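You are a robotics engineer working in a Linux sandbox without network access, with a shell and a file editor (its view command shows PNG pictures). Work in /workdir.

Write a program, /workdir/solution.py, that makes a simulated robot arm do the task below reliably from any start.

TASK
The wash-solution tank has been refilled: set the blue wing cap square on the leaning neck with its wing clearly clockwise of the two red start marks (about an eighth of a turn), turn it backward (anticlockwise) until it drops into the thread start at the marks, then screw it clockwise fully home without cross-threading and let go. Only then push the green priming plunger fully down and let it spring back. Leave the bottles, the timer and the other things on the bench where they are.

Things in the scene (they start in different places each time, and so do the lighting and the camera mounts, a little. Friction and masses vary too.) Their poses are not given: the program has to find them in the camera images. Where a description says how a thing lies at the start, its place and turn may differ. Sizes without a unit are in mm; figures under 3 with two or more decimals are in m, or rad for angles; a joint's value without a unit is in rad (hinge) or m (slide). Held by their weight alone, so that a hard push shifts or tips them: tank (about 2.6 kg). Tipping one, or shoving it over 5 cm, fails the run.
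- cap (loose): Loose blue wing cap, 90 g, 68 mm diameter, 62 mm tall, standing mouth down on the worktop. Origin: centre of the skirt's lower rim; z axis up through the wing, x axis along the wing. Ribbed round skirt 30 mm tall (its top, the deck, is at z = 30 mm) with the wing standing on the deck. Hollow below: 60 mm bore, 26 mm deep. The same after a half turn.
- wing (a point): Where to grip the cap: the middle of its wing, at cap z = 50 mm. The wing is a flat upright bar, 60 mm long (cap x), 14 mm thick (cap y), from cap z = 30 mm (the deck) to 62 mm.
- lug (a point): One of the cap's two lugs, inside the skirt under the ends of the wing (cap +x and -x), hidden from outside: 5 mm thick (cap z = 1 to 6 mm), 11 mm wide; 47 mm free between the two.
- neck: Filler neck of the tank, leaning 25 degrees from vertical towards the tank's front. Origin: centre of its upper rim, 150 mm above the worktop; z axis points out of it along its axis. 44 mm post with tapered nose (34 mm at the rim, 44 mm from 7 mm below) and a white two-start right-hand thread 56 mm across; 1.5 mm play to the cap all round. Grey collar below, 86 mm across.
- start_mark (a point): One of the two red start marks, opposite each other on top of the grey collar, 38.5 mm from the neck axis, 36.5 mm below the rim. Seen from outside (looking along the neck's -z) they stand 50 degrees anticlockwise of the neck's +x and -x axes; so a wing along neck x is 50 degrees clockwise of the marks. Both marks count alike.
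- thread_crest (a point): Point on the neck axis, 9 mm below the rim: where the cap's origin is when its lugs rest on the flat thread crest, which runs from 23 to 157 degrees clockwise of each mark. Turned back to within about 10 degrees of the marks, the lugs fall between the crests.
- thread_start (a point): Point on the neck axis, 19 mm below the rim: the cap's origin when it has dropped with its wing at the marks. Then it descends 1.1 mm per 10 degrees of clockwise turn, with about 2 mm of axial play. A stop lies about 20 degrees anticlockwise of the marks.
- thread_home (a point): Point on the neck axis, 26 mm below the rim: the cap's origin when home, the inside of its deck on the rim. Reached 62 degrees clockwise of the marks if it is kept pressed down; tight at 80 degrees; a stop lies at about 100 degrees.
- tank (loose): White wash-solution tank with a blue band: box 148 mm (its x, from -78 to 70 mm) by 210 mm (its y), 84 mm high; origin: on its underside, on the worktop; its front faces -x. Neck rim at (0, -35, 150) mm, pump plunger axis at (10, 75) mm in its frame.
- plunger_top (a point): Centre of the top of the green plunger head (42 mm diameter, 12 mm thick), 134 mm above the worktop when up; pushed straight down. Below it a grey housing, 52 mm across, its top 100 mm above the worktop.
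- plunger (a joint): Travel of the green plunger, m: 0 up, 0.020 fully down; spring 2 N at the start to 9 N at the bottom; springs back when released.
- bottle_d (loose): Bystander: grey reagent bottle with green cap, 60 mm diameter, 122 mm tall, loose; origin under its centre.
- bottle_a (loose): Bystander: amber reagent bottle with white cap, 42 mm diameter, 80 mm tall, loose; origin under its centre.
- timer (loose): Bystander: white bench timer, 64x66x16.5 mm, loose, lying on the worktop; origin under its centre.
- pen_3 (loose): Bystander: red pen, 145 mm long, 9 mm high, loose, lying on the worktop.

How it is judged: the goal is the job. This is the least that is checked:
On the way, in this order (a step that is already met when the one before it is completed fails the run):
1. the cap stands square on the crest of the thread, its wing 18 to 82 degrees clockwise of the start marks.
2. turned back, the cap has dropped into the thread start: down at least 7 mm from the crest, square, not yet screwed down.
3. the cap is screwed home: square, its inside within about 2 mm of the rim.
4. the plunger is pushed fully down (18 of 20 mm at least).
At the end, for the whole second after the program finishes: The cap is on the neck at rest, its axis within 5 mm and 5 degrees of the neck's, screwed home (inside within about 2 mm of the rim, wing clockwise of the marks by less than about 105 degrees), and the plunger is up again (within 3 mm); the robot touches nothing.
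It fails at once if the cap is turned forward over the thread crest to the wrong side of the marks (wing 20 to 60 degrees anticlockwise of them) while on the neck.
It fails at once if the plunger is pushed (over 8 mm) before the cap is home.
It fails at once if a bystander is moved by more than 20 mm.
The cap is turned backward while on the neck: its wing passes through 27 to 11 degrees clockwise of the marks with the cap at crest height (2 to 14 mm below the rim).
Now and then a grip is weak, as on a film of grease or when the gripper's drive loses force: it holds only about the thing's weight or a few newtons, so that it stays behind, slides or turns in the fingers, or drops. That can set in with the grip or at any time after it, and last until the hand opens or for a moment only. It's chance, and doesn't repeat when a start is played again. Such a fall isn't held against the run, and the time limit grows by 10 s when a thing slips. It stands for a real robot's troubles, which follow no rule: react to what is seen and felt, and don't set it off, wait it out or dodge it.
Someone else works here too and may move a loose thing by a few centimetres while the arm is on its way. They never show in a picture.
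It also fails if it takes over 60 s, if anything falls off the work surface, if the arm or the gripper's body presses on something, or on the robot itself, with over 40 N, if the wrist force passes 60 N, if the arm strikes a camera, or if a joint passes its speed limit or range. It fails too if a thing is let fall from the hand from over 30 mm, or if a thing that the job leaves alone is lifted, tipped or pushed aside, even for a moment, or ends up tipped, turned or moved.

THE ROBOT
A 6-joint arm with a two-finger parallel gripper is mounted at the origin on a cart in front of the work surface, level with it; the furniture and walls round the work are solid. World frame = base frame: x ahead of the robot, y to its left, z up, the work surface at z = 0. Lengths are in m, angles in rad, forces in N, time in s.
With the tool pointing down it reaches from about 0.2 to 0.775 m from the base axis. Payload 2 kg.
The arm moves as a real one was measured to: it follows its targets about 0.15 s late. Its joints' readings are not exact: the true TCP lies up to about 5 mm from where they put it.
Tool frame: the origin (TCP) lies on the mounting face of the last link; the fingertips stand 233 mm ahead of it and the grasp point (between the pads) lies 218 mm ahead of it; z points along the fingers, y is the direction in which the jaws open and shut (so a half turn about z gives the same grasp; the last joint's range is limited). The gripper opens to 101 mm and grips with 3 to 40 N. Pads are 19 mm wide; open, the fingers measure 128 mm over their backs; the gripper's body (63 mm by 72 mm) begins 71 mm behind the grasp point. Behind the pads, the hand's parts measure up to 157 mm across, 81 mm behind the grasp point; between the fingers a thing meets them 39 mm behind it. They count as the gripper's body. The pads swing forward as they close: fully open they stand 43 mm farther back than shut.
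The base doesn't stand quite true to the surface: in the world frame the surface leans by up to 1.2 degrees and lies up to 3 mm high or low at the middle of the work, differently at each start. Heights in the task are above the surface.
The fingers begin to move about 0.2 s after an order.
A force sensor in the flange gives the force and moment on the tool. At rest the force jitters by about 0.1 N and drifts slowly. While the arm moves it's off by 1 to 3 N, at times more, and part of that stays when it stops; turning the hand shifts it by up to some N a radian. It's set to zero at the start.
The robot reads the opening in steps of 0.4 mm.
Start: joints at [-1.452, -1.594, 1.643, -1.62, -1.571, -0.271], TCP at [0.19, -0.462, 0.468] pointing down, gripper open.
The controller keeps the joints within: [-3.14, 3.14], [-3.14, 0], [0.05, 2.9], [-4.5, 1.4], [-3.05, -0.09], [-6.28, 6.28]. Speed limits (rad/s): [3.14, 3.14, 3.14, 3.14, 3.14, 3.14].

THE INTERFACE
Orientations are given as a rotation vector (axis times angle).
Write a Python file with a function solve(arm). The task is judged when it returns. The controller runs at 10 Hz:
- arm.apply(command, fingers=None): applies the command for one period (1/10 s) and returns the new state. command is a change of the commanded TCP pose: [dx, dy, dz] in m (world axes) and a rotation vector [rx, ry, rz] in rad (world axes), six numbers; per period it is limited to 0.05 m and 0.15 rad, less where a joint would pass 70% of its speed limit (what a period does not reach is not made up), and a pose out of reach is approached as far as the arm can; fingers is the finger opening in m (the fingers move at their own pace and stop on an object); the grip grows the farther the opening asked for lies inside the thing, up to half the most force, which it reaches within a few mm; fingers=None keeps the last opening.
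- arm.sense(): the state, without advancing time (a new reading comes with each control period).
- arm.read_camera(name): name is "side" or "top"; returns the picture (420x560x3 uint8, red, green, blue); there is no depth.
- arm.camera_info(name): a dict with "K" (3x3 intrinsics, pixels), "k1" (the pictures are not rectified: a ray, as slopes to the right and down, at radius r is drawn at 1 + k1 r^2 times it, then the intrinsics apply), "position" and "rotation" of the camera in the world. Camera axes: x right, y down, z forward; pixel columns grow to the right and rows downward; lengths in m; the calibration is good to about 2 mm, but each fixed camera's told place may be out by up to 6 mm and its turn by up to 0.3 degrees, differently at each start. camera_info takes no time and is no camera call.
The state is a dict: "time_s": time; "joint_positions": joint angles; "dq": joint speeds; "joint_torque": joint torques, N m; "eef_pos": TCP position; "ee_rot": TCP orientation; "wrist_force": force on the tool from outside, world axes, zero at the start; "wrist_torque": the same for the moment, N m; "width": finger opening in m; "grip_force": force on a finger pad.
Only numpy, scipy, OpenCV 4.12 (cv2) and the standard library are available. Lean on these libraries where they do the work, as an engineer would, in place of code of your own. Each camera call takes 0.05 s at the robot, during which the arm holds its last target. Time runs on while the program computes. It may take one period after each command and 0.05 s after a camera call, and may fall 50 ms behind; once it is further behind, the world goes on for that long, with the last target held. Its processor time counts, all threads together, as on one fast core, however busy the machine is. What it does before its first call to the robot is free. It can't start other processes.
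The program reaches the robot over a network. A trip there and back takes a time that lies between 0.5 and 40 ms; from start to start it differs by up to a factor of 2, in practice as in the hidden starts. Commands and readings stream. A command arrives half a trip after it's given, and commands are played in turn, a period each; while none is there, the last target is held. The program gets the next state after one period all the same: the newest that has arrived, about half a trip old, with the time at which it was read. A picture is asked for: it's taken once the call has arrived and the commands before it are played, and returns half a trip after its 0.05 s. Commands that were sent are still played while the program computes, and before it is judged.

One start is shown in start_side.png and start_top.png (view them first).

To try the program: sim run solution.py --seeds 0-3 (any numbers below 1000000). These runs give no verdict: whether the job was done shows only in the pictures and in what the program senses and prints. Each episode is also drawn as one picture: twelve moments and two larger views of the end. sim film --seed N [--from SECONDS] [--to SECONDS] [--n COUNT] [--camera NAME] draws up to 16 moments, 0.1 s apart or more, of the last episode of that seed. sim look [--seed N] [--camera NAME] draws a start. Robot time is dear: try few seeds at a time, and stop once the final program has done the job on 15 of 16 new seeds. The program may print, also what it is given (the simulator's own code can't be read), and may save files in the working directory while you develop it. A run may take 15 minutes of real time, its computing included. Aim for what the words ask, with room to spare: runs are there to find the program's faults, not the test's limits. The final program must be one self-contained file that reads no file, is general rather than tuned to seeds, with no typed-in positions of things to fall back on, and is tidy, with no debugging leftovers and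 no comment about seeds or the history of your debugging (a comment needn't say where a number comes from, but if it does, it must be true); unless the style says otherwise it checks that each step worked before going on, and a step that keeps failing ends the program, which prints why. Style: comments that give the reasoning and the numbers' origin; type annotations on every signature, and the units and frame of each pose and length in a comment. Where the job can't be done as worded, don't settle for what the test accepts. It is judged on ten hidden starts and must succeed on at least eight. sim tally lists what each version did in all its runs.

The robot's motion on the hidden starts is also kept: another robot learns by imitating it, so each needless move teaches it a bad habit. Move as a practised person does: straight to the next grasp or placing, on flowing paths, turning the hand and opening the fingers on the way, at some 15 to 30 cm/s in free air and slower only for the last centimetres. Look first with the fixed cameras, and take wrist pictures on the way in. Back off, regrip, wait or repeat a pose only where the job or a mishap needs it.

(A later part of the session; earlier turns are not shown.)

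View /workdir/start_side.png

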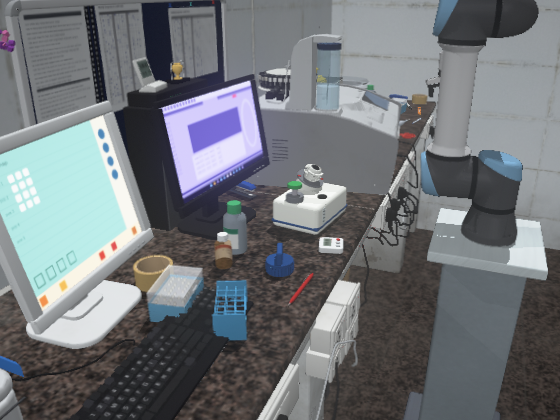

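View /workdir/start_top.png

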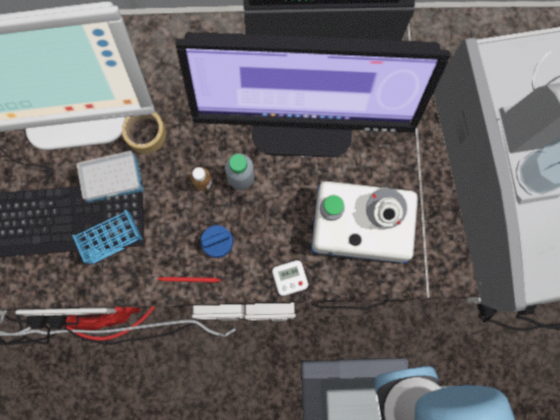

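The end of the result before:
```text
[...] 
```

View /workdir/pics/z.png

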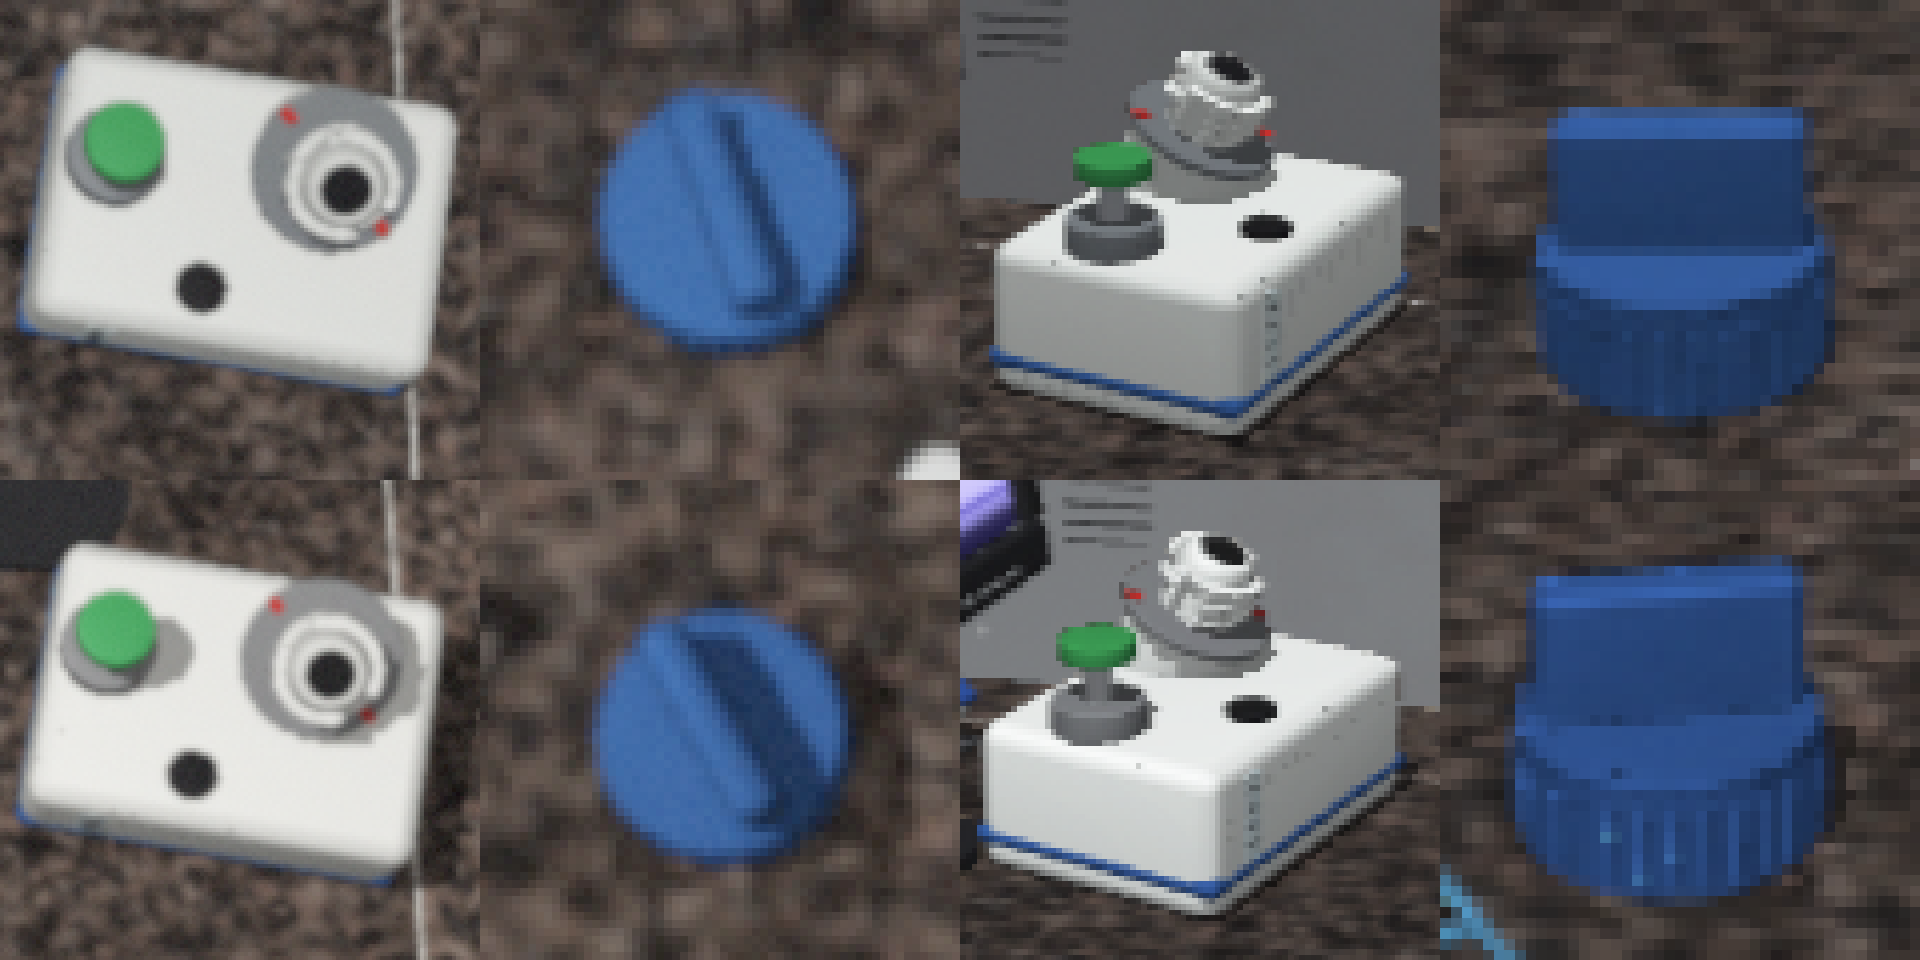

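```bash
cd /workdir; cat > v0.py <<'E'
import cv2, numpy as np
from scipy.spatial.transform import Rotation as Rot
class Cam:
    def __init__(s,i):
        s.K=np.array(i['K']);s.d=np.array([i['k1'],0,0,0.]);s.p=np.array(i['position']);s.R=Rot.from_rotvec(i['rotation']).as_matrix()
    def proj(s,P):
        c=(np.asarray(P)-s.p)@s.R;u=c[...,:2]/c[...,2:];u=u*(1+s.d[0]*(u**2).sum(-1,keepdims=True));return u*s.K[0,0]+s.K[:2,2]
    def ray(s,px):
        u=cv2.undistortPoints(np.array(px,float).reshape(1,1,2),s.K,s.d).ravel();r=s.R@np.r_[u,1];return r/np.linalg.norm(r)
    def at(s,px,z):
        r=s.ray(px);return s.p+r*(z-s.p[2])/r[2]
def tri(cs,ps):
    A=[np.eye(3)-np.outer(c.ray(p),c.ray(p)) for c,p in zip(cs,ps)]
    x=np.linalg.solve(sum(A),sum(a@c.p for a,c in zip(A,cs)));return x,A[0]@(x-cs[0].p)*2
def blobs(m,lo,hi):
    n,l,st,c=cv2.connectedComponentsWithStats(m.astype(np.uint8));return [c[i] for i in range(1,n) if lo<=st[i,4]<=hi]
def rough(im,c):
    f=im.astype(np.float32);r,g,b=cv2.split(f)
    G=[c.at(p,.130) for p in blobs(g-np.maximum(r,b)>30,150,600)]
    v=f.mean(2);cl=cv2.morphologyEx(v,cv2.MORPH_CLOSE,cv2.getStructuringElement(2,(19,19)))
    M=[c.at(p,.15) for p in blobs((v<.5*cl)&(cl>130),60,200)]
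    e,p,m=min(((abs(np.linalg.norm((p-m)[:2])-.11045),p,m) for p in G for m in M),key=lambda t:t[0])
    yaw=np.arctan2(*(p-m)[1::-1])-np.arctan2(110,10)
    bl=(b-r>35)&(g-r>.2*(b-r))&(g-r<.57*(b-r))
    C=blobs(cv2.morphologyEx(bl.astype(np.uint8),cv2.MORPH_OPEN,np.ones((7,7))),500,1100)
    cp=C[0];Y,X=np.mgrid[:420,:560];w=np.hypot(X-cp[0],Y-cp[1])<10
    gx=cv2.Scharr(b,-1,1,0)[w];gy=cv2.Scharr(b,-1,0,1)[w];a=np.angle(((gx+1j*gy)**2).sum())/2+np.pi/2
    d=c.at(cp+[np.cos(a),np.sin(a)],.04)-c.at(cp,.04)
    return m,yaw,p,e,c.at(cp,.018),(np.arctan2(d[1],d[0])+np.pi/2)%np.pi-np.pi/2,len(C)
E
cat > t0.py <<'E'
from v0 import *
import pickle,glob,os
np.set_printoptions(precision=4,suppress=True,linewidth=200)
for f in sorted(glob.glob('data/p_*.pkl'),key=os.path.getmtime):
    d=pickle.load(open(f,'rb'));T=Cam(d['top_i']);S=Cam(d['side_i'])
    m,yaw,p,e,c,cy,n=rough(d['top'][0],T)
    r,g,b=cv2.split(d['side'][0].astype(np.float32))
    q=min(blobs(g-np.maximum(r,b)>25,40,200),key=lambda q:np.linalg.norm(q-S.proj(p)))
    print(m,round(np.degrees(yaw),1),round(e*1e3,1),c,round(np.degrees(cy)),n,*tri([T,S],[T.proj(p),q]))
d=pickle.load(open('data/p_2921266.pkl','rb'));T=Cam(d['top_i']);S=Cam(d['side_i'])
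cv2.imwrite('pics/z.png',cv2.resize(np.hstack([d['top'][0],d['side'][0]])[...,::-1],None,fx=1.5,fy=1.5))
E
python3 t0.py
cat v0.py > e1.py; cat >> e1.py <<'E'
import pickle
def solve(arm):
    s=arm.sense();P=s['eef_pos'].copy();R=Rot.from_rotvec(s['ee_rot']);L={'st':[],'im':[],'info':{n:arm.camera_info(n) for n in('top','side')}}
    T=Cam(arm.camera_info('top'))
    def snap(tag):L['im'].append((tag,arm.read_camera('top'),arm.read_camera('side'),arm.sense()))
    def step(p,r,f=None):
        nonlocal P,R
        s=arm.apply(np.r_[p-P,(r*R.inv()).as_rotvec()],f);P=p;R=r;L['st'].append((P,R.as_rotvec(),s));return s
    def go(p,r,n,f=None,w=3):
        p0,r0=P,R;dv=(r*r0.inv()).as_rotvec()
        for i in range(1,n+1+w):
            u=min(i/n,1);u=u*u*(3-2*u);step(p0+(p-p0)*u,Rot.from_rotvec(dv*u)*r0,f)
    snap('start');m,yaw,p,e,c,cy,n=rough(L['im'][0][1],T)
    D=Rot.from_euler('x',np.pi);Rg=Rot.from_euler('z',cy)*D
    go(np.r_[c[:2],.468],Rg,40,.05);snap('high')
    go(np.r_[c[:2],.32],Rg,10);snap('pre')
    go(np.r_[c[:2],.271],Rg,7);snap('at')
    go(P,R,8,0.0);snap('grip')
    go(np.r_[c[:2],.47],Rg,12);snap('lift')
    N=Rot.from_euler('z',yaw)*Rot.from_euler('y',-25,degrees=True);a=N.apply([0,0,1])
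    go(m+a*.30+[0,.08,0],N*D,15);snap('near')
    go(m+a*.285,N*D,8);snap('hover')
    f0=arm.sense()['wrist_force']
    for i in range(70):
        s=step(P-a*.0006,R)
        if np.linalg.norm(s['wrist_force']-f0)>5:break
    go(P,R,5);snap('touch')
    pickle.dump(L,open('data/e_%d.pkl'%int(T.p[0]*1e7),'wb'))
E
sim run e1.py --seeds 0-2
```

View /workdir/pics/z.png

```text
[0.5302 0.02   0.15  ] 6.1 0.2 [0.495  0.2971 0.018 ] -36 1 [0.5292 0.1309 0.1302] [0.0014 0.0005 0.0002]
[ 0.5151 -0.0043  0.15  ] -9.5 0.2 [0.516  0.3628 0.018 ] 20 1 [0.5434 0.1005 0.1178] [-0.0041 -0.0013 -0.0006]
[0.5694 0.0026 0.15  ] -11.6 0.1 [0.4716 0.4448 0.018 ] 27 1 [0.6059 0.1071 0.1172] [0.0023 0.0007 0.0005]
[0.5807 0.0467 0.15  ] 14.5 0.2 [0.4542 0.3634 0.018 ] -43 1 [0.5625 0.156  0.1314] [-0.0001 -0.     -0.    ]
[ 0.5743 -0.0142  0.15  ] -10.5 0.5 [0.4673 0.3652 0.018 ] -1 1 [0.6041 0.0924 0.1297] [-0.0006 -0.0002 -0.0001]
[0.5679 0.0237 0.15  ] 4.2 0.4 [0.5396 0.4037 0.018 ] 50 1 [0.572  0.1335 0.1249] [0.002  0.0006 0.0004]
[0.5704 0.0872 0.15  ] -7.6 0.4 [0.4633 0.3746 0.018 ] 24 1 [0.5992 0.1952 0.1252] [0.0063 0.0022 0.0013]
[0.5863 0.0523 0.15  ] 5.5 0.1 [0.4553 0.4321 0.018 ] -28 1 [0.5868 0.1631 0.129 ] [0.0018 0.0006 0.0004]
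[ 0.5397 -0.01    0.15  ] -10.0 0.4 [0.466  0.3027 0.018 ] -68 1 [0.5705 0.0966 0.1255] [0.0016 0.0005 0.0003]
[0.5598 0.0596 0.15  ] 8.4 0.2 [0.5036 0.4279 0.018 ] -29 1 [0.5556 0.1684 0.1148] [-0.0025 -0.0008 -0.0004]
[0.5321 0.0704 0.15  ] 8.9 0.1 [0.4907 0.3195 0.018 ] -52 1 [0.5234 0.181  0.1355] [-0.0011 -0.0003 -0.0002]
[ 0.5371 -0.0002  0.15  ] 2.9 0.3 [0.5211 0.339  0.018 ] 55 1 [0.5514 0.1125 0.1289] [0.0184 0.0059 0.0033]
seed 0: ran (19.85 s)
  peaks (forces smoothed over 0.04 s; joint_speed as a share of its limit): {'wrist_N': 11.97, 'joint_speed': 0.31}
seed 1: ran (19.52 s)
  peaks (forces smoothed over 0.04 s; joint_speed as a share of its limit): {'wrist_N': 4.9, 'joint_speed': 0.49}
seed 2: ran (18.83 s)
  peaks (forces smoothed over 0.04 s; joint_speed as a share of its limit): {'wrist_N': 7.74, 'joint_speed': 0.37}; upsets: ['cap was moved 19 mm at 5.1 s']
seed 0 drawn, picture: /workdir/pics/film_15_0.png
seed 1 drawn, picture: /workdir/pics/film_15_1.png
seed 2 drawn, picture: /workdir/pics/film_15_2.png
3 run
```

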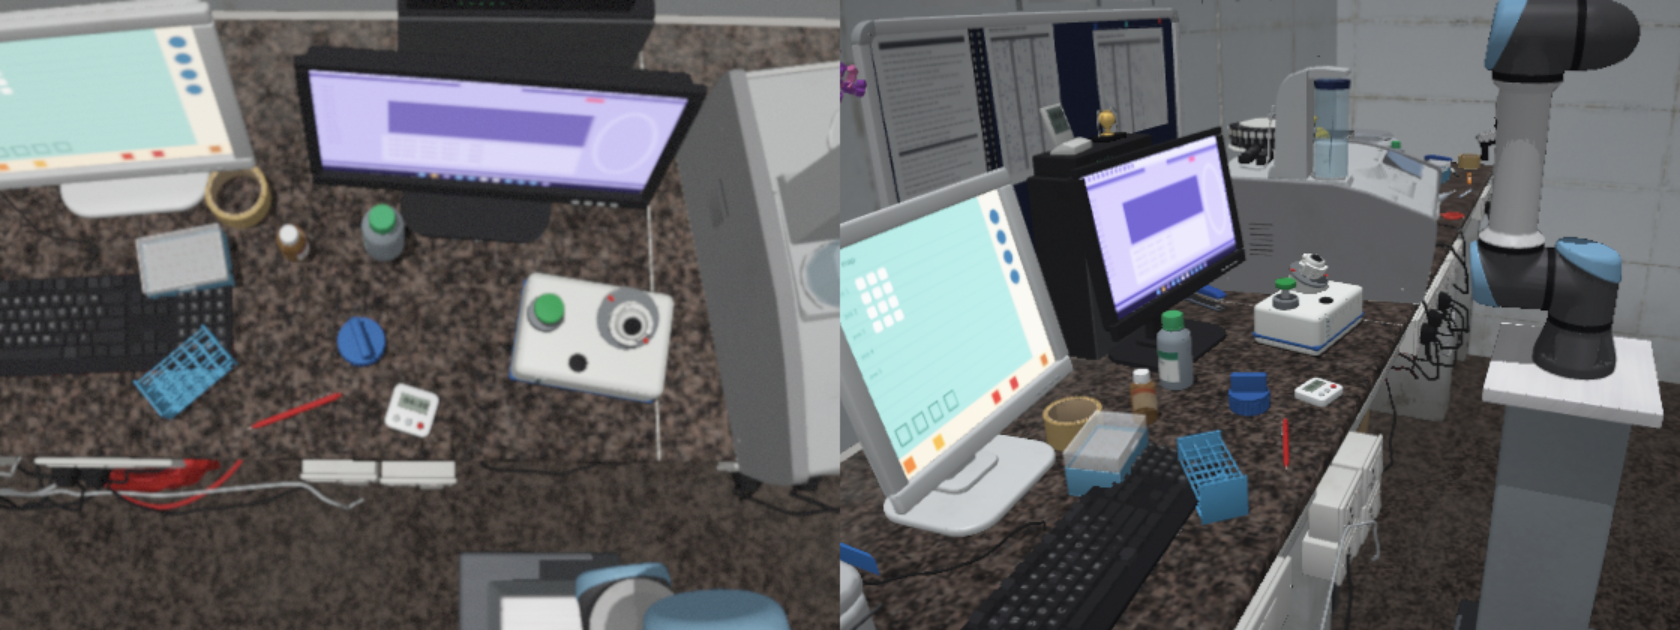

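```bash
cd /workdir; cat > t1.py <<'E'
from v0 import *
import pickle,glob,os
np.set_printoptions(precision=3,suppress=True,linewidth=200)
rows=[]
for f in ('2921266','3145948','2726702'):
    L=pickle.load(open(f'data/e_{f}.pkl','rb'))
    for k,n in ((1,'top'),(2,'side')):
        c=Cam(L['info'][n]);row=[]
        for im in L['im'][1:]:
            s=im[3];p=s['eef_pos']+Rot.from_rotvec(s['ee_rot']).apply([0,0,.24]);
            if im[0]=='high':p[2]=.05
            if im[0]=='at':continue
            u=c.proj(p)
            row.append(cv2.resize(cv2.getRectSubPix(im[k],(110,110),tuple(np.round(u)+.5)),(280,280),interpolation=cv2.INTER_CUBIC))
        rows.append(np.hstack(row))
    if f!='2726702':
      for i,(P,R,s) in enumerate(L['st']):
        if (i%5==0 and f[1]=='9') or i>len(L['st'])-26:
            r=Rot.from_rotvec(s['ee_rot']).inv()
            print(round(s['time_s'],2),r.apply(P-s['eef_pos'])*1e3,r.apply(s['wrist_force']),r.apply(s['wrist_torque']),s['width'],round(s['grip_force'],1),r.apply(s['eef_pos']-L['im'][-2][3]['eef_pos'])[2].round(4))
cv2.imwrite('pics/z.png',np.vstack(rows)[...,::-1])
E
python3 t1.py
```

View /workdir/pics/z.png

View /workdir/pics/film_15_0.png

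```text
0.23 [-1.103 -1.036  0.011] [0.087 0.291 0.234] [-0.021  0.004  0.001] 0.1008 0.0 -0.0603
0.73 [-15.223 -16.205   0.026] [-0.036  1.465  0.451] [-0.04   0.028  0.006] 0.05868 0.0 -0.0603
1.23 [-21.513 -31.546   0.205] [-1.143  1.709  0.555] [-0.085 -0.024 -0.008] 0.05004 0.0 -0.0604
1.73 [-17.168 -44.573   0.151] [-2.537  1.589  0.308] [-0.117 -0.095 -0.02 ] 0.05004 0.0 -0.0603
2.23 [ -4.681 -51.228   0.134] [-5.418  3.054 -0.237] [-0.119 -0.19  -0.041] 0.05004 0.0 -0.0602
2.73 [  9.409 -47.774   0.398] [-6.476  2.738  1.792] [-0.129 -0.259 -0.054] 0.05004 0.0 -0.0603
3.23 [ 16.939 -34.991   0.406] [-8.59   4.044  0.839] [-0.093 -0.319 -0.074] 0.05004 0.0 -0.0603
3.73 [ 13.499 -18.107   0.163] [-10.368   2.628   0.31 ] [-0.059 -0.352 -0.092] 0.05004 0.0 -0.06
4.23 [ 1.116 -1.267 -0.06 ] [-10.766   2.787   0.093] [-0.064 -0.371 -0.098] 0.05004 0.0 -0.0598
4.87 [-0.09  -0.001 21.202] [-11.144   2.934  -0.956] [-0.094 -0.402 -0.108] 0.05004 0.0 -0.0488
5.37 [-0.402  0.013 27.827] [-11.151   2.355  -0.139] [-0.077 -0.392 -0.093] 0.05004 0.0 0.0449
5.87 [-0.01  -0.004  0.228] [-10.885   2.358  -0.13 ] [-0.083 -0.397 -0.087] 0.05004 0.0 0.0879
6.51 [-0.085  0.008 15.009] [-12.503   2.378   0.128] [-0.082 -0.396 -0.101] 0.05004 0.0 0.1125
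7.01 [-0.012 -0.016  0.137] [-11.2     2.343  -0.209] [-0.075 -0.404 -0.092] 0.05004 0.0 0.137
7.65 [-0.008 -0.002  0.004] [-11.494   2.253  -1.274] [ 0.255 -0.458 -0.091] 0.01548 1.0 0.1372
8.15 [-0.053  0.012  0.285] [-10.922   1.955  -2.685] [ 0.    -0.419 -0.093] 0.01332 17.7 0.1371
8.79 [ -0.162   0.004 -28.241] [-10.215   2.622   2.325] [-0.082 -0.376 -0.089] 0.01332 17.3 0.1136
9.29 [ -0.551   0.035 -33.639] [-10.419   2.91    2.107] [-0.097 -0.38  -0.085] 0.01332 17.3 0.0029
9.79 [-0.023  0.006 -1.039] [-11.23    2.28    1.411] [-0.092 -0.394 -0.094] 0.01332 17.3 -0.0607
10.43 [-19.921  20.366   4.026] [-9.765  1.798  0.982] [ 0.045 -0.377 -0.086] 0.01332 17.3 -0.0532
10.93 [-25.076  37.419   3.522] [-9.144  4.349  1.832] [-0.037 -0.799 -0.09 ] 0.01332 17.3 -0.0263
11.43 [-7.743 19.365  0.684] [-8.099  5.366  2.942] [-0.225 -1.124 -0.05 ] 0.01332 17.3 -0.0203
12.07 [0.518 3.187 0.727] [-6.725  3.321  1.523] [-0.07  -1.161 -0.053] 0.01332 17.3 -0.0205
12.57 [ 2.955 20.538  5.126] [-7.631  1.959  1.101] [-0.129 -1.154 -0.057] 0.01332 17.3 -0.0084
13.07 [ 0.081  0.213 -0.064] [-6.815  3.414  1.212] [-0.13  -1.138 -0.053] 0.01332 17.3 -0.0
13.71 [ 0.05  -0.     0.815] [-7.257  3.769  0.876] [-0.116 -1.159 -0.059] 0.01332 17.3 0.0021
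14.21 [0.056 0.    0.817] [-7.171  3.485  0.554] [-0.106 -1.162 -0.072] 0.01332 17.3 0.0051
14.71 [0.061 0.007 0.804] [-7.316  3.655  1.058] [-0.121 -1.171 -0.069] 0.01332 17.3 0.0081
15.21 [0.058 0.001 0.811] [-7.542  3.894  0.888] [-0.121 -1.157 -0.056] 0.01332 17.3 0.0111
15.71 [0.06  0.005 0.815] [-6.837  3.367  0.903] [-0.117 -1.145 -0.064] 0.01332 17.3 0.0141
16.01 [0.054 0.003 0.815] [-7.396  3.272  0.775] [-0.104 -1.15  -0.06 ] 0.01332 17.3 0.0159
16.11 [0.052 0.005 0.822] [-7.488  3.524  1.12 ] [-0.109 -1.169 -0.069] 0.01332 17.3 0.0165
16.21 [0.05  0.004 0.825] [-7.553  3.644  1.102] [-0.105 -1.151 -0.065] 0.01332 17.3 0.0171
16.31 [0.066 0.007 0.811] [-7.367  3.952  0.81 ] [-0.114 -1.166 -0.063] 0.01332 17.3 0.0177
16.41 [0.062 0.003 0.811] [-7.601  3.705  0.64 ] [-0.126 -1.154 -0.06 ] 0.01332 17.3 0.0183
16.51 [0.059 0.006 0.819] [-7.408  3.262  0.986] [-0.113 -1.154 -0.054] 0.01332 17.3 0.0189
16.61 [0.06  0.004 0.817] [-7.293  3.297  1.362] [-0.108 -1.154 -0.072] 0.01332 17.3 0.0195
16.71 [0.065 0.005 0.814] [-7.255  3.093  0.911] [-0.108 -1.17  -0.066] 0.01332 17.3 0.0201
16.81 [0.056 0.006 0.814] [-7.761  3.107  1.015] [-0.117 -1.173 -0.057] 0.01332 17.3 0.0207
16.91 [0.058 0.008 0.822] [-6.972  3.548  1.175] [-0.125 -1.154 -0.066] 0.01332 17.3 0.0213
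17.01 [0.05  0.009 0.825] [-7.088  3.8    1.125] [-0.123 -1.158 -0.064] 0.01332 17.3 0.0219
17.11 [ 0.06  -0.003  0.819] [-7.101  3.389  0.493] [-0.116 -1.136 -0.071] 0.01332 17.3 0.0225
17.21 [0.058 0.008 0.821] [-7.19   3.508  1.317] [-0.117 -1.155 -0.066] 0.01332 17.3 0.0231
17.31 [0.062 0.005 0.82 ] [-7.671  3.726  1.037] [-0.124 -1.174 -0.067] 0.01332 17.3 0.0237
17.41 [0.052 0.002 0.822] [-7.159  3.709  1.426] [-0.132 -1.153 -0.067] 0.01332 17.3 0.0243
17.51 [0.038 0.003 0.855] [-7.69   4.241 -1.034] [-0.132 -1.303 -0.057] 0.01332 17.6 0.0248
17.61 [-0.03   0.022  1.072] [-10.334   3.291  -8.542] [-0.062 -2.076 -0.057] 0.01332 18.7 0.0252
17.71 [-0.122  0.043  0.764] [ -9.883   3.999 -10.621] [-0.081 -1.865 -0.081] 0.01332 19.0 0.0255
17.81 [-0.174  0.051  0.623] [ -9.61    3.443 -11.315] [-0.061 -1.826 -0.093] 0.01332 19.1 0.0257
17.91 [-0.181  0.059  0.571] [ -9.7     3.53  -11.578] [-0.071 -1.835 -0.071] 0.01332 19.1 0.0257
18.01 [-0.186  0.055  0.569] [ -9.367   3.616 -11.897] [-0.048 -1.818 -0.078] 0.01332 19.1 0.0257
18.11 [-0.189  0.056  0.572] [ -9.467   3.347 -11.62 ] [-0.035 -1.823 -0.082] 0.01332 19.1 0.0257
18.21 [-0.188  0.062  0.56 ] [ -9.859   3.32  -11.756] [-0.023 -1.826 -0.082] 0.01332 19.1 0.0257
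18.31 [-0.191  0.069  0.576] [ -9.393   3.635 -12.056] [-0.    -1.826 -0.083] 0.01332 19.1 0.0257
18.41 [-0.181  0.072  0.557] [ -9.344   3.385 -11.684] [ 0.006 -1.824 -0.093] 0.01332 19.1 0.0257
15.66 [ 0.062 -0.     0.861] [ 1.072 -6.539 -0.197] [ 0.03  -0.903 -0.126] 0.01332 17.3 0.0128
15.76 [0.068 0.003 0.855] [ 0.945 -6.73  -0.08 ] [ 0.027 -0.899 -0.114] 0.01332 17.3 0.0134
15.86 [ 0.067 -0.003  0.853] [ 0.679 -6.782 -0.373] [ 0.025 -0.908 -0.117] 0.01332 17.3 0.014
15.96 [0.067 0.004 0.853] [ 0.728 -6.634 -0.696] [ 0.04  -0.906 -0.108] 0.01332 17.3 0.0146
16.06 [ 0.066 -0.01   0.862] [ 0.69  -6.201 -0.159] [ 0.03  -0.905 -0.118] 0.01332 17.3 0.0152
16.16 [ 0.071 -0.003  0.86 ] [ 0.865 -6.56  -0.333] [ 0.024 -0.899 -0.105] 0.01332 17.3 0.0158
16.26 [0.067 0.003 0.862] [ 1.023 -6.469 -0.672] [ 0.024 -0.911 -0.112] 0.01332 17.3 0.0164
16.36 [0.063 0.004 0.873] [ 0.877 -6.504 -0.436] [ 0.029 -0.907 -0.114] 0.01332 17.3 0.017
16.46 [0.063 0.001 0.864] [ 0.808 -6.319 -0.444] [ 0.035 -0.894 -0.116] 0.01332 17.3 0.0176
16.56 [0.063 0.006 0.859] [ 0.779 -6.49  -0.028] [ 0.029 -0.907 -0.11 ] 0.01332 17.3 0.0182
16.66 [0.062 0.01  0.857] [ 1.074 -6.728 -0.502] [ 0.025 -0.886 -0.117] 0.01332 17.3 0.0188
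16.76 [ 0.058 -0.005  0.87 ] [ 0.97  -6.474 -0.642] [ 0.02  -0.875 -0.112] 0.01332 17.3 0.0194
16.86 [ 0.076 -0.     0.864] [ 0.576 -6.758 -0.993] [ 0.073 -1.077 -0.112] 0.01332 17.4 0.02
16.96 [0.098 0.004 0.851] [-0.065 -6.648 -2.238] [ 0.144 -1.407 -0.109] 0.01332 17.6 0.0206
17.06 [0.14  0.005 0.84 ] [-1.154 -6.81  -3.628] [ 0.189 -1.766 -0.098] 0.01332 17.7 0.0212
17.16 [0.168 0.001 0.839] [-1.409 -7.123 -4.   ] [ 0.125 -1.971 -0.088] 0.01332 17.7 0.0218
17.26 [ 0.175 -0.017  0.851] [-2.27  -6.546 -4.245] [ 0.042 -2.1   -0.088] 0.01332 17.8 0.0224
17.36 [ 0.181 -0.039  0.283] [-1.47  -6.393 -4.139] [ 0.017 -2.035 -0.099] 0.01332 17.9 0.023
17.46 [ 0.165 -0.018  0.009] [-1.562 -6.742 -4.689] [ 0.105 -2.075 -0.098] 0.01332 17.9 0.0233
17.56 [ 0.155 -0.012 -0.055] [-1.982 -6.907 -4.715] [ 0.127 -2.088 -0.086] 0.01332 17.9 0.0233
17.66 [ 0.155 -0.012 -0.079] [-2.015 -6.973 -4.641] [ 0.133 -2.086 -0.091] 0.01332 18.0 0.0234
17.76 [ 0.164 -0.    -0.073] [-1.679 -7.057 -4.728] [ 0.142 -2.093 -0.077] 0.01332 18.0 0.0234
17.86 [ 0.159 -0.003 -0.067] [-1.737 -7.122 -4.71 ] [ 0.14  -2.088 -0.085] 0.01332 18.0 0.0234
17.96 [ 0.156 -0.011 -0.075] [-1.984 -7.148 -4.417] [ 0.143 -2.098 -0.098] 0.01332 18.0 0.0234
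18.06 [ 0.158 -0.009 -0.071] [-1.468 -6.982 -4.781] [ 0.141 -2.1   -0.081] 0.01332 18.0 0.0234
```

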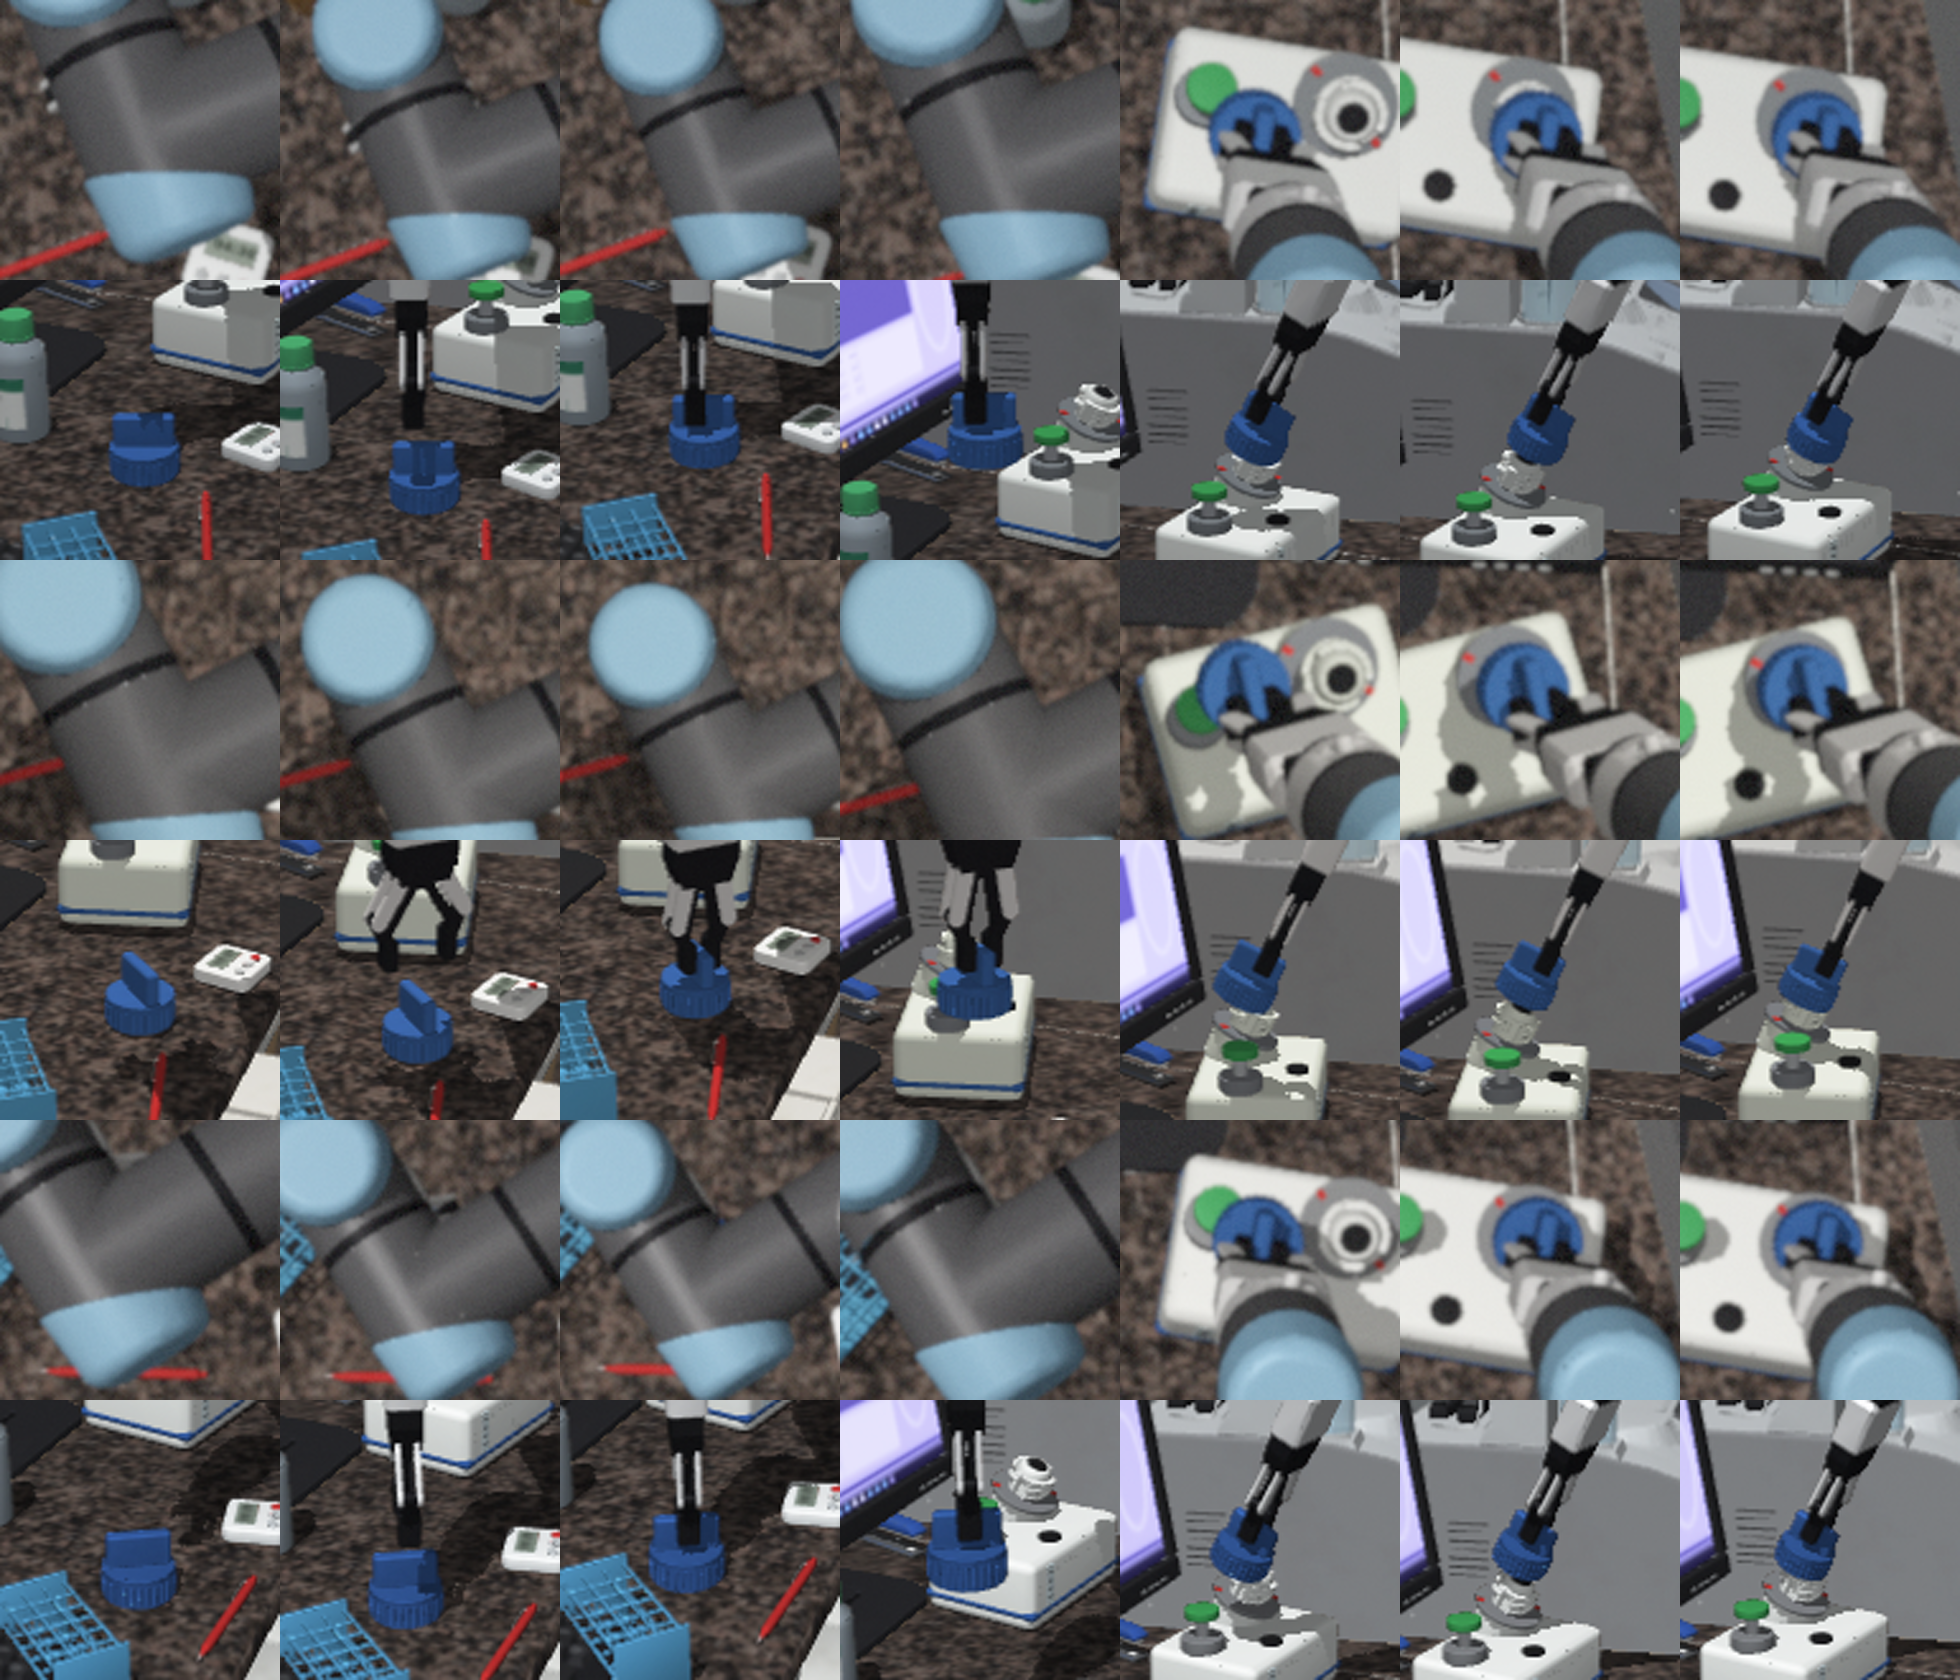

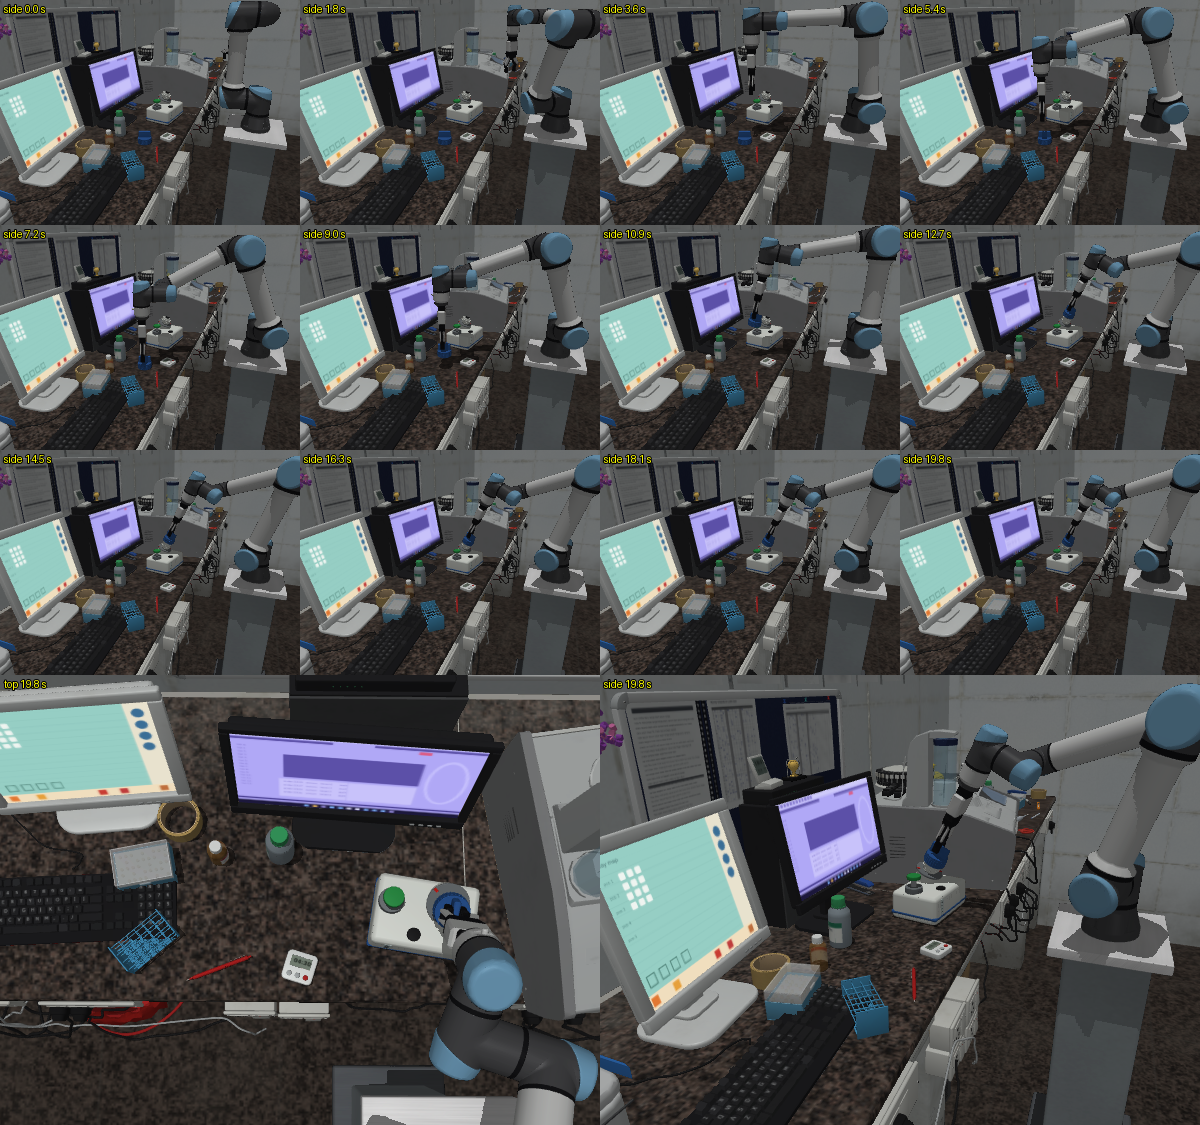

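```bash
cd /workdir; cat > t2.py <<'E'
from v0 import *
import pickle
np.set_printoptions(precision=4,suppress=True,linewidth=200)
rows=[[],[]]
for f in ('2921266','3145948','2726702'):
    L=pickle.load(open(f'data/e_{f}.pkl','rb'))
    for k,n in ((1,'top'),(2,'side')):
        c=Cam(L['info'][n]);im=L['im'][-2]
        s=im[3];p=s['eef_pos']+Rot.from_rotvec(s['ee_rot']).apply([0,0,.23]);u=c.proj(p)
        rows[k-1].append(cv2.resize(cv2.getRectSubPix(im[k],(50,50),tuple(np.round(u)+.5)),(550,550),interpolation=cv2.INTER_NEAREST))
    c=Cam(L['info']['top'])
    for im in L['im'][1:]:
        s=im[3];R=Rot.from_rotvec(s['ee_rot']);p=s['eef_pos']+R.apply([0,0,-.15]);u=c.proj(p)
        r,g,b=cv2.split(im[1].astype(np.float32));n,l,st,ce=cv2.connectedComponentsWithStats(((b-r>25)&(g-r>.5*(b-r))).astype(np.uint8))
        i=np.argmin(np.linalg.norm(ce-u,axis=1));d=((p-c.p)@c.R)[2]
        print(im[0],(c.at(ce[i],p[2])-p)*1e3,np.sqrt(st[i,4]/np.pi)*d/c.K[0,0],im[1][int(u[1]),int(u[0])])
cv2.imwrite('pics/z.png',(255*(np.vstack([np.hstack(r) for r in rows])[...,::-1]/255)**.7).astype(np.uint8))
d=pickle.load(open('data/p_2921266.pkl','rb'));T=Cam(d['top_i']);S=Cam(d['side_i'])
print('analyser front top',tri([T,S],[(778/1.5,482/1.5),((1438-840)/1.5,222/1.5)]))
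print('analyser back top',tri([T,S],[(735/1.5,72/1.5),((1230-840)/1.5,178/1.5)]))
print('monitor low',tri([T,S],[(648/1.5,205/1.5),((1243-840)/1.5,257/1.5)]),tri([T,S],[(314/1.5,183/1.5),((1113-840)/1.5,333/1.5)]))
print('monitor top',tri([T,S],[(297/1.5,60/1.5),((1075-840)/1.5,160/1.5)]))
E
python3 t2.py
```

View /workdir/pics/z.png

```text
high [-0.1917 -0.7044  0.    ] 0.03775376295895534 [145 181 202]
pre [ 0.8737 -0.1114  0.    ] 0.03776586694666798 [149 184 205]
at [1.1297 0.2152 0.    ] 0.03788246969480021 [148 183 203]
grip [ 1.1168  0.1769 -0.    ] 0.03786260012026979 [151 186 205]
lift [-0.1733 -0.6993  0.    ] 0.037778488737869646 [146 182 203]
near [10.436  2.612  0.   ] 0.04099806179379455 [136 172 192]
hover [9.9725 3.8092 0.    ] 0.04067649038837464 [131 169 189]
touch [10.0868  3.4144  0.    ] 0.04072170222498603 [132 170 190]
high [-7.7072  3.4728  0.    ] 0.037519022195185915 [156 190 208]
pre [-6.6719  4.7734  0.    ] 0.03753119420859105 [158 194 210]
at [-6.345   5.0033  0.    ] 0.03762218053714747 [156 193 210]
grip [-6.3082  4.9954  0.    ] 0.037611526816618716 [157 194 210]
lift [-7.6528  3.5024  0.    ] 0.03750351018786764 [153 189 206]
near [ 2.5498 12.293   0.    ] 0.04022874177872449 [144 179 196]
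hover [ 2.3519 13.4051  0.    ] 0.04000233531113858 [142 179 196]
touch [ 2.428  12.9781  0.    ] 0.040121713936325486 [145 180 198]
high [-0.0198 -0.1361  0.    ] 0.03765424663293119 [158 193 211]
pre [-27.3694  22.4126   0.    ] 0.051723419510356874 [159 194 214]
at [-22.9219  29.7143  -0.    ] 0.05437234163685968 [162 196 215]
grip [-22.967   29.6525   0.    ] 0.05431196239174806 [161 196 216]
lift [-0.0933 -0.1776  0.    ] 0.03766967005242381 [156 191 210]
near [10.0936  1.9809  0.    ] 0.040341258933668245 [146 184 204]
hover [10.0749  3.1102  0.    ] 0.04050227674196337 [146 183 203]
touch [10.2045  2.8469  0.    ] 0.040460852194398975 [147 182 203]
analyser front top (array([ 0.304 , -0.1757,  0.1856]), array([-0.01  , -0.0017,  0.0005]))
analyser back top (array([ 0.7916, -0.1348,  0.2634]), array([-0.058 , -0.0216, -0.0194]))
monitor low (array([ 0.6937, -0.0449,  0.1068]), array([-0.0028, -0.001 , -0.0006])) (array([0.7234, 0.425 , 0.1216]), array([0.0024, 0.0011, 0.0009]))
monitor top (array([0.7713, 0.4139, 0.4052]), array([-0.0009, -0.0005, -0.0005]))
```

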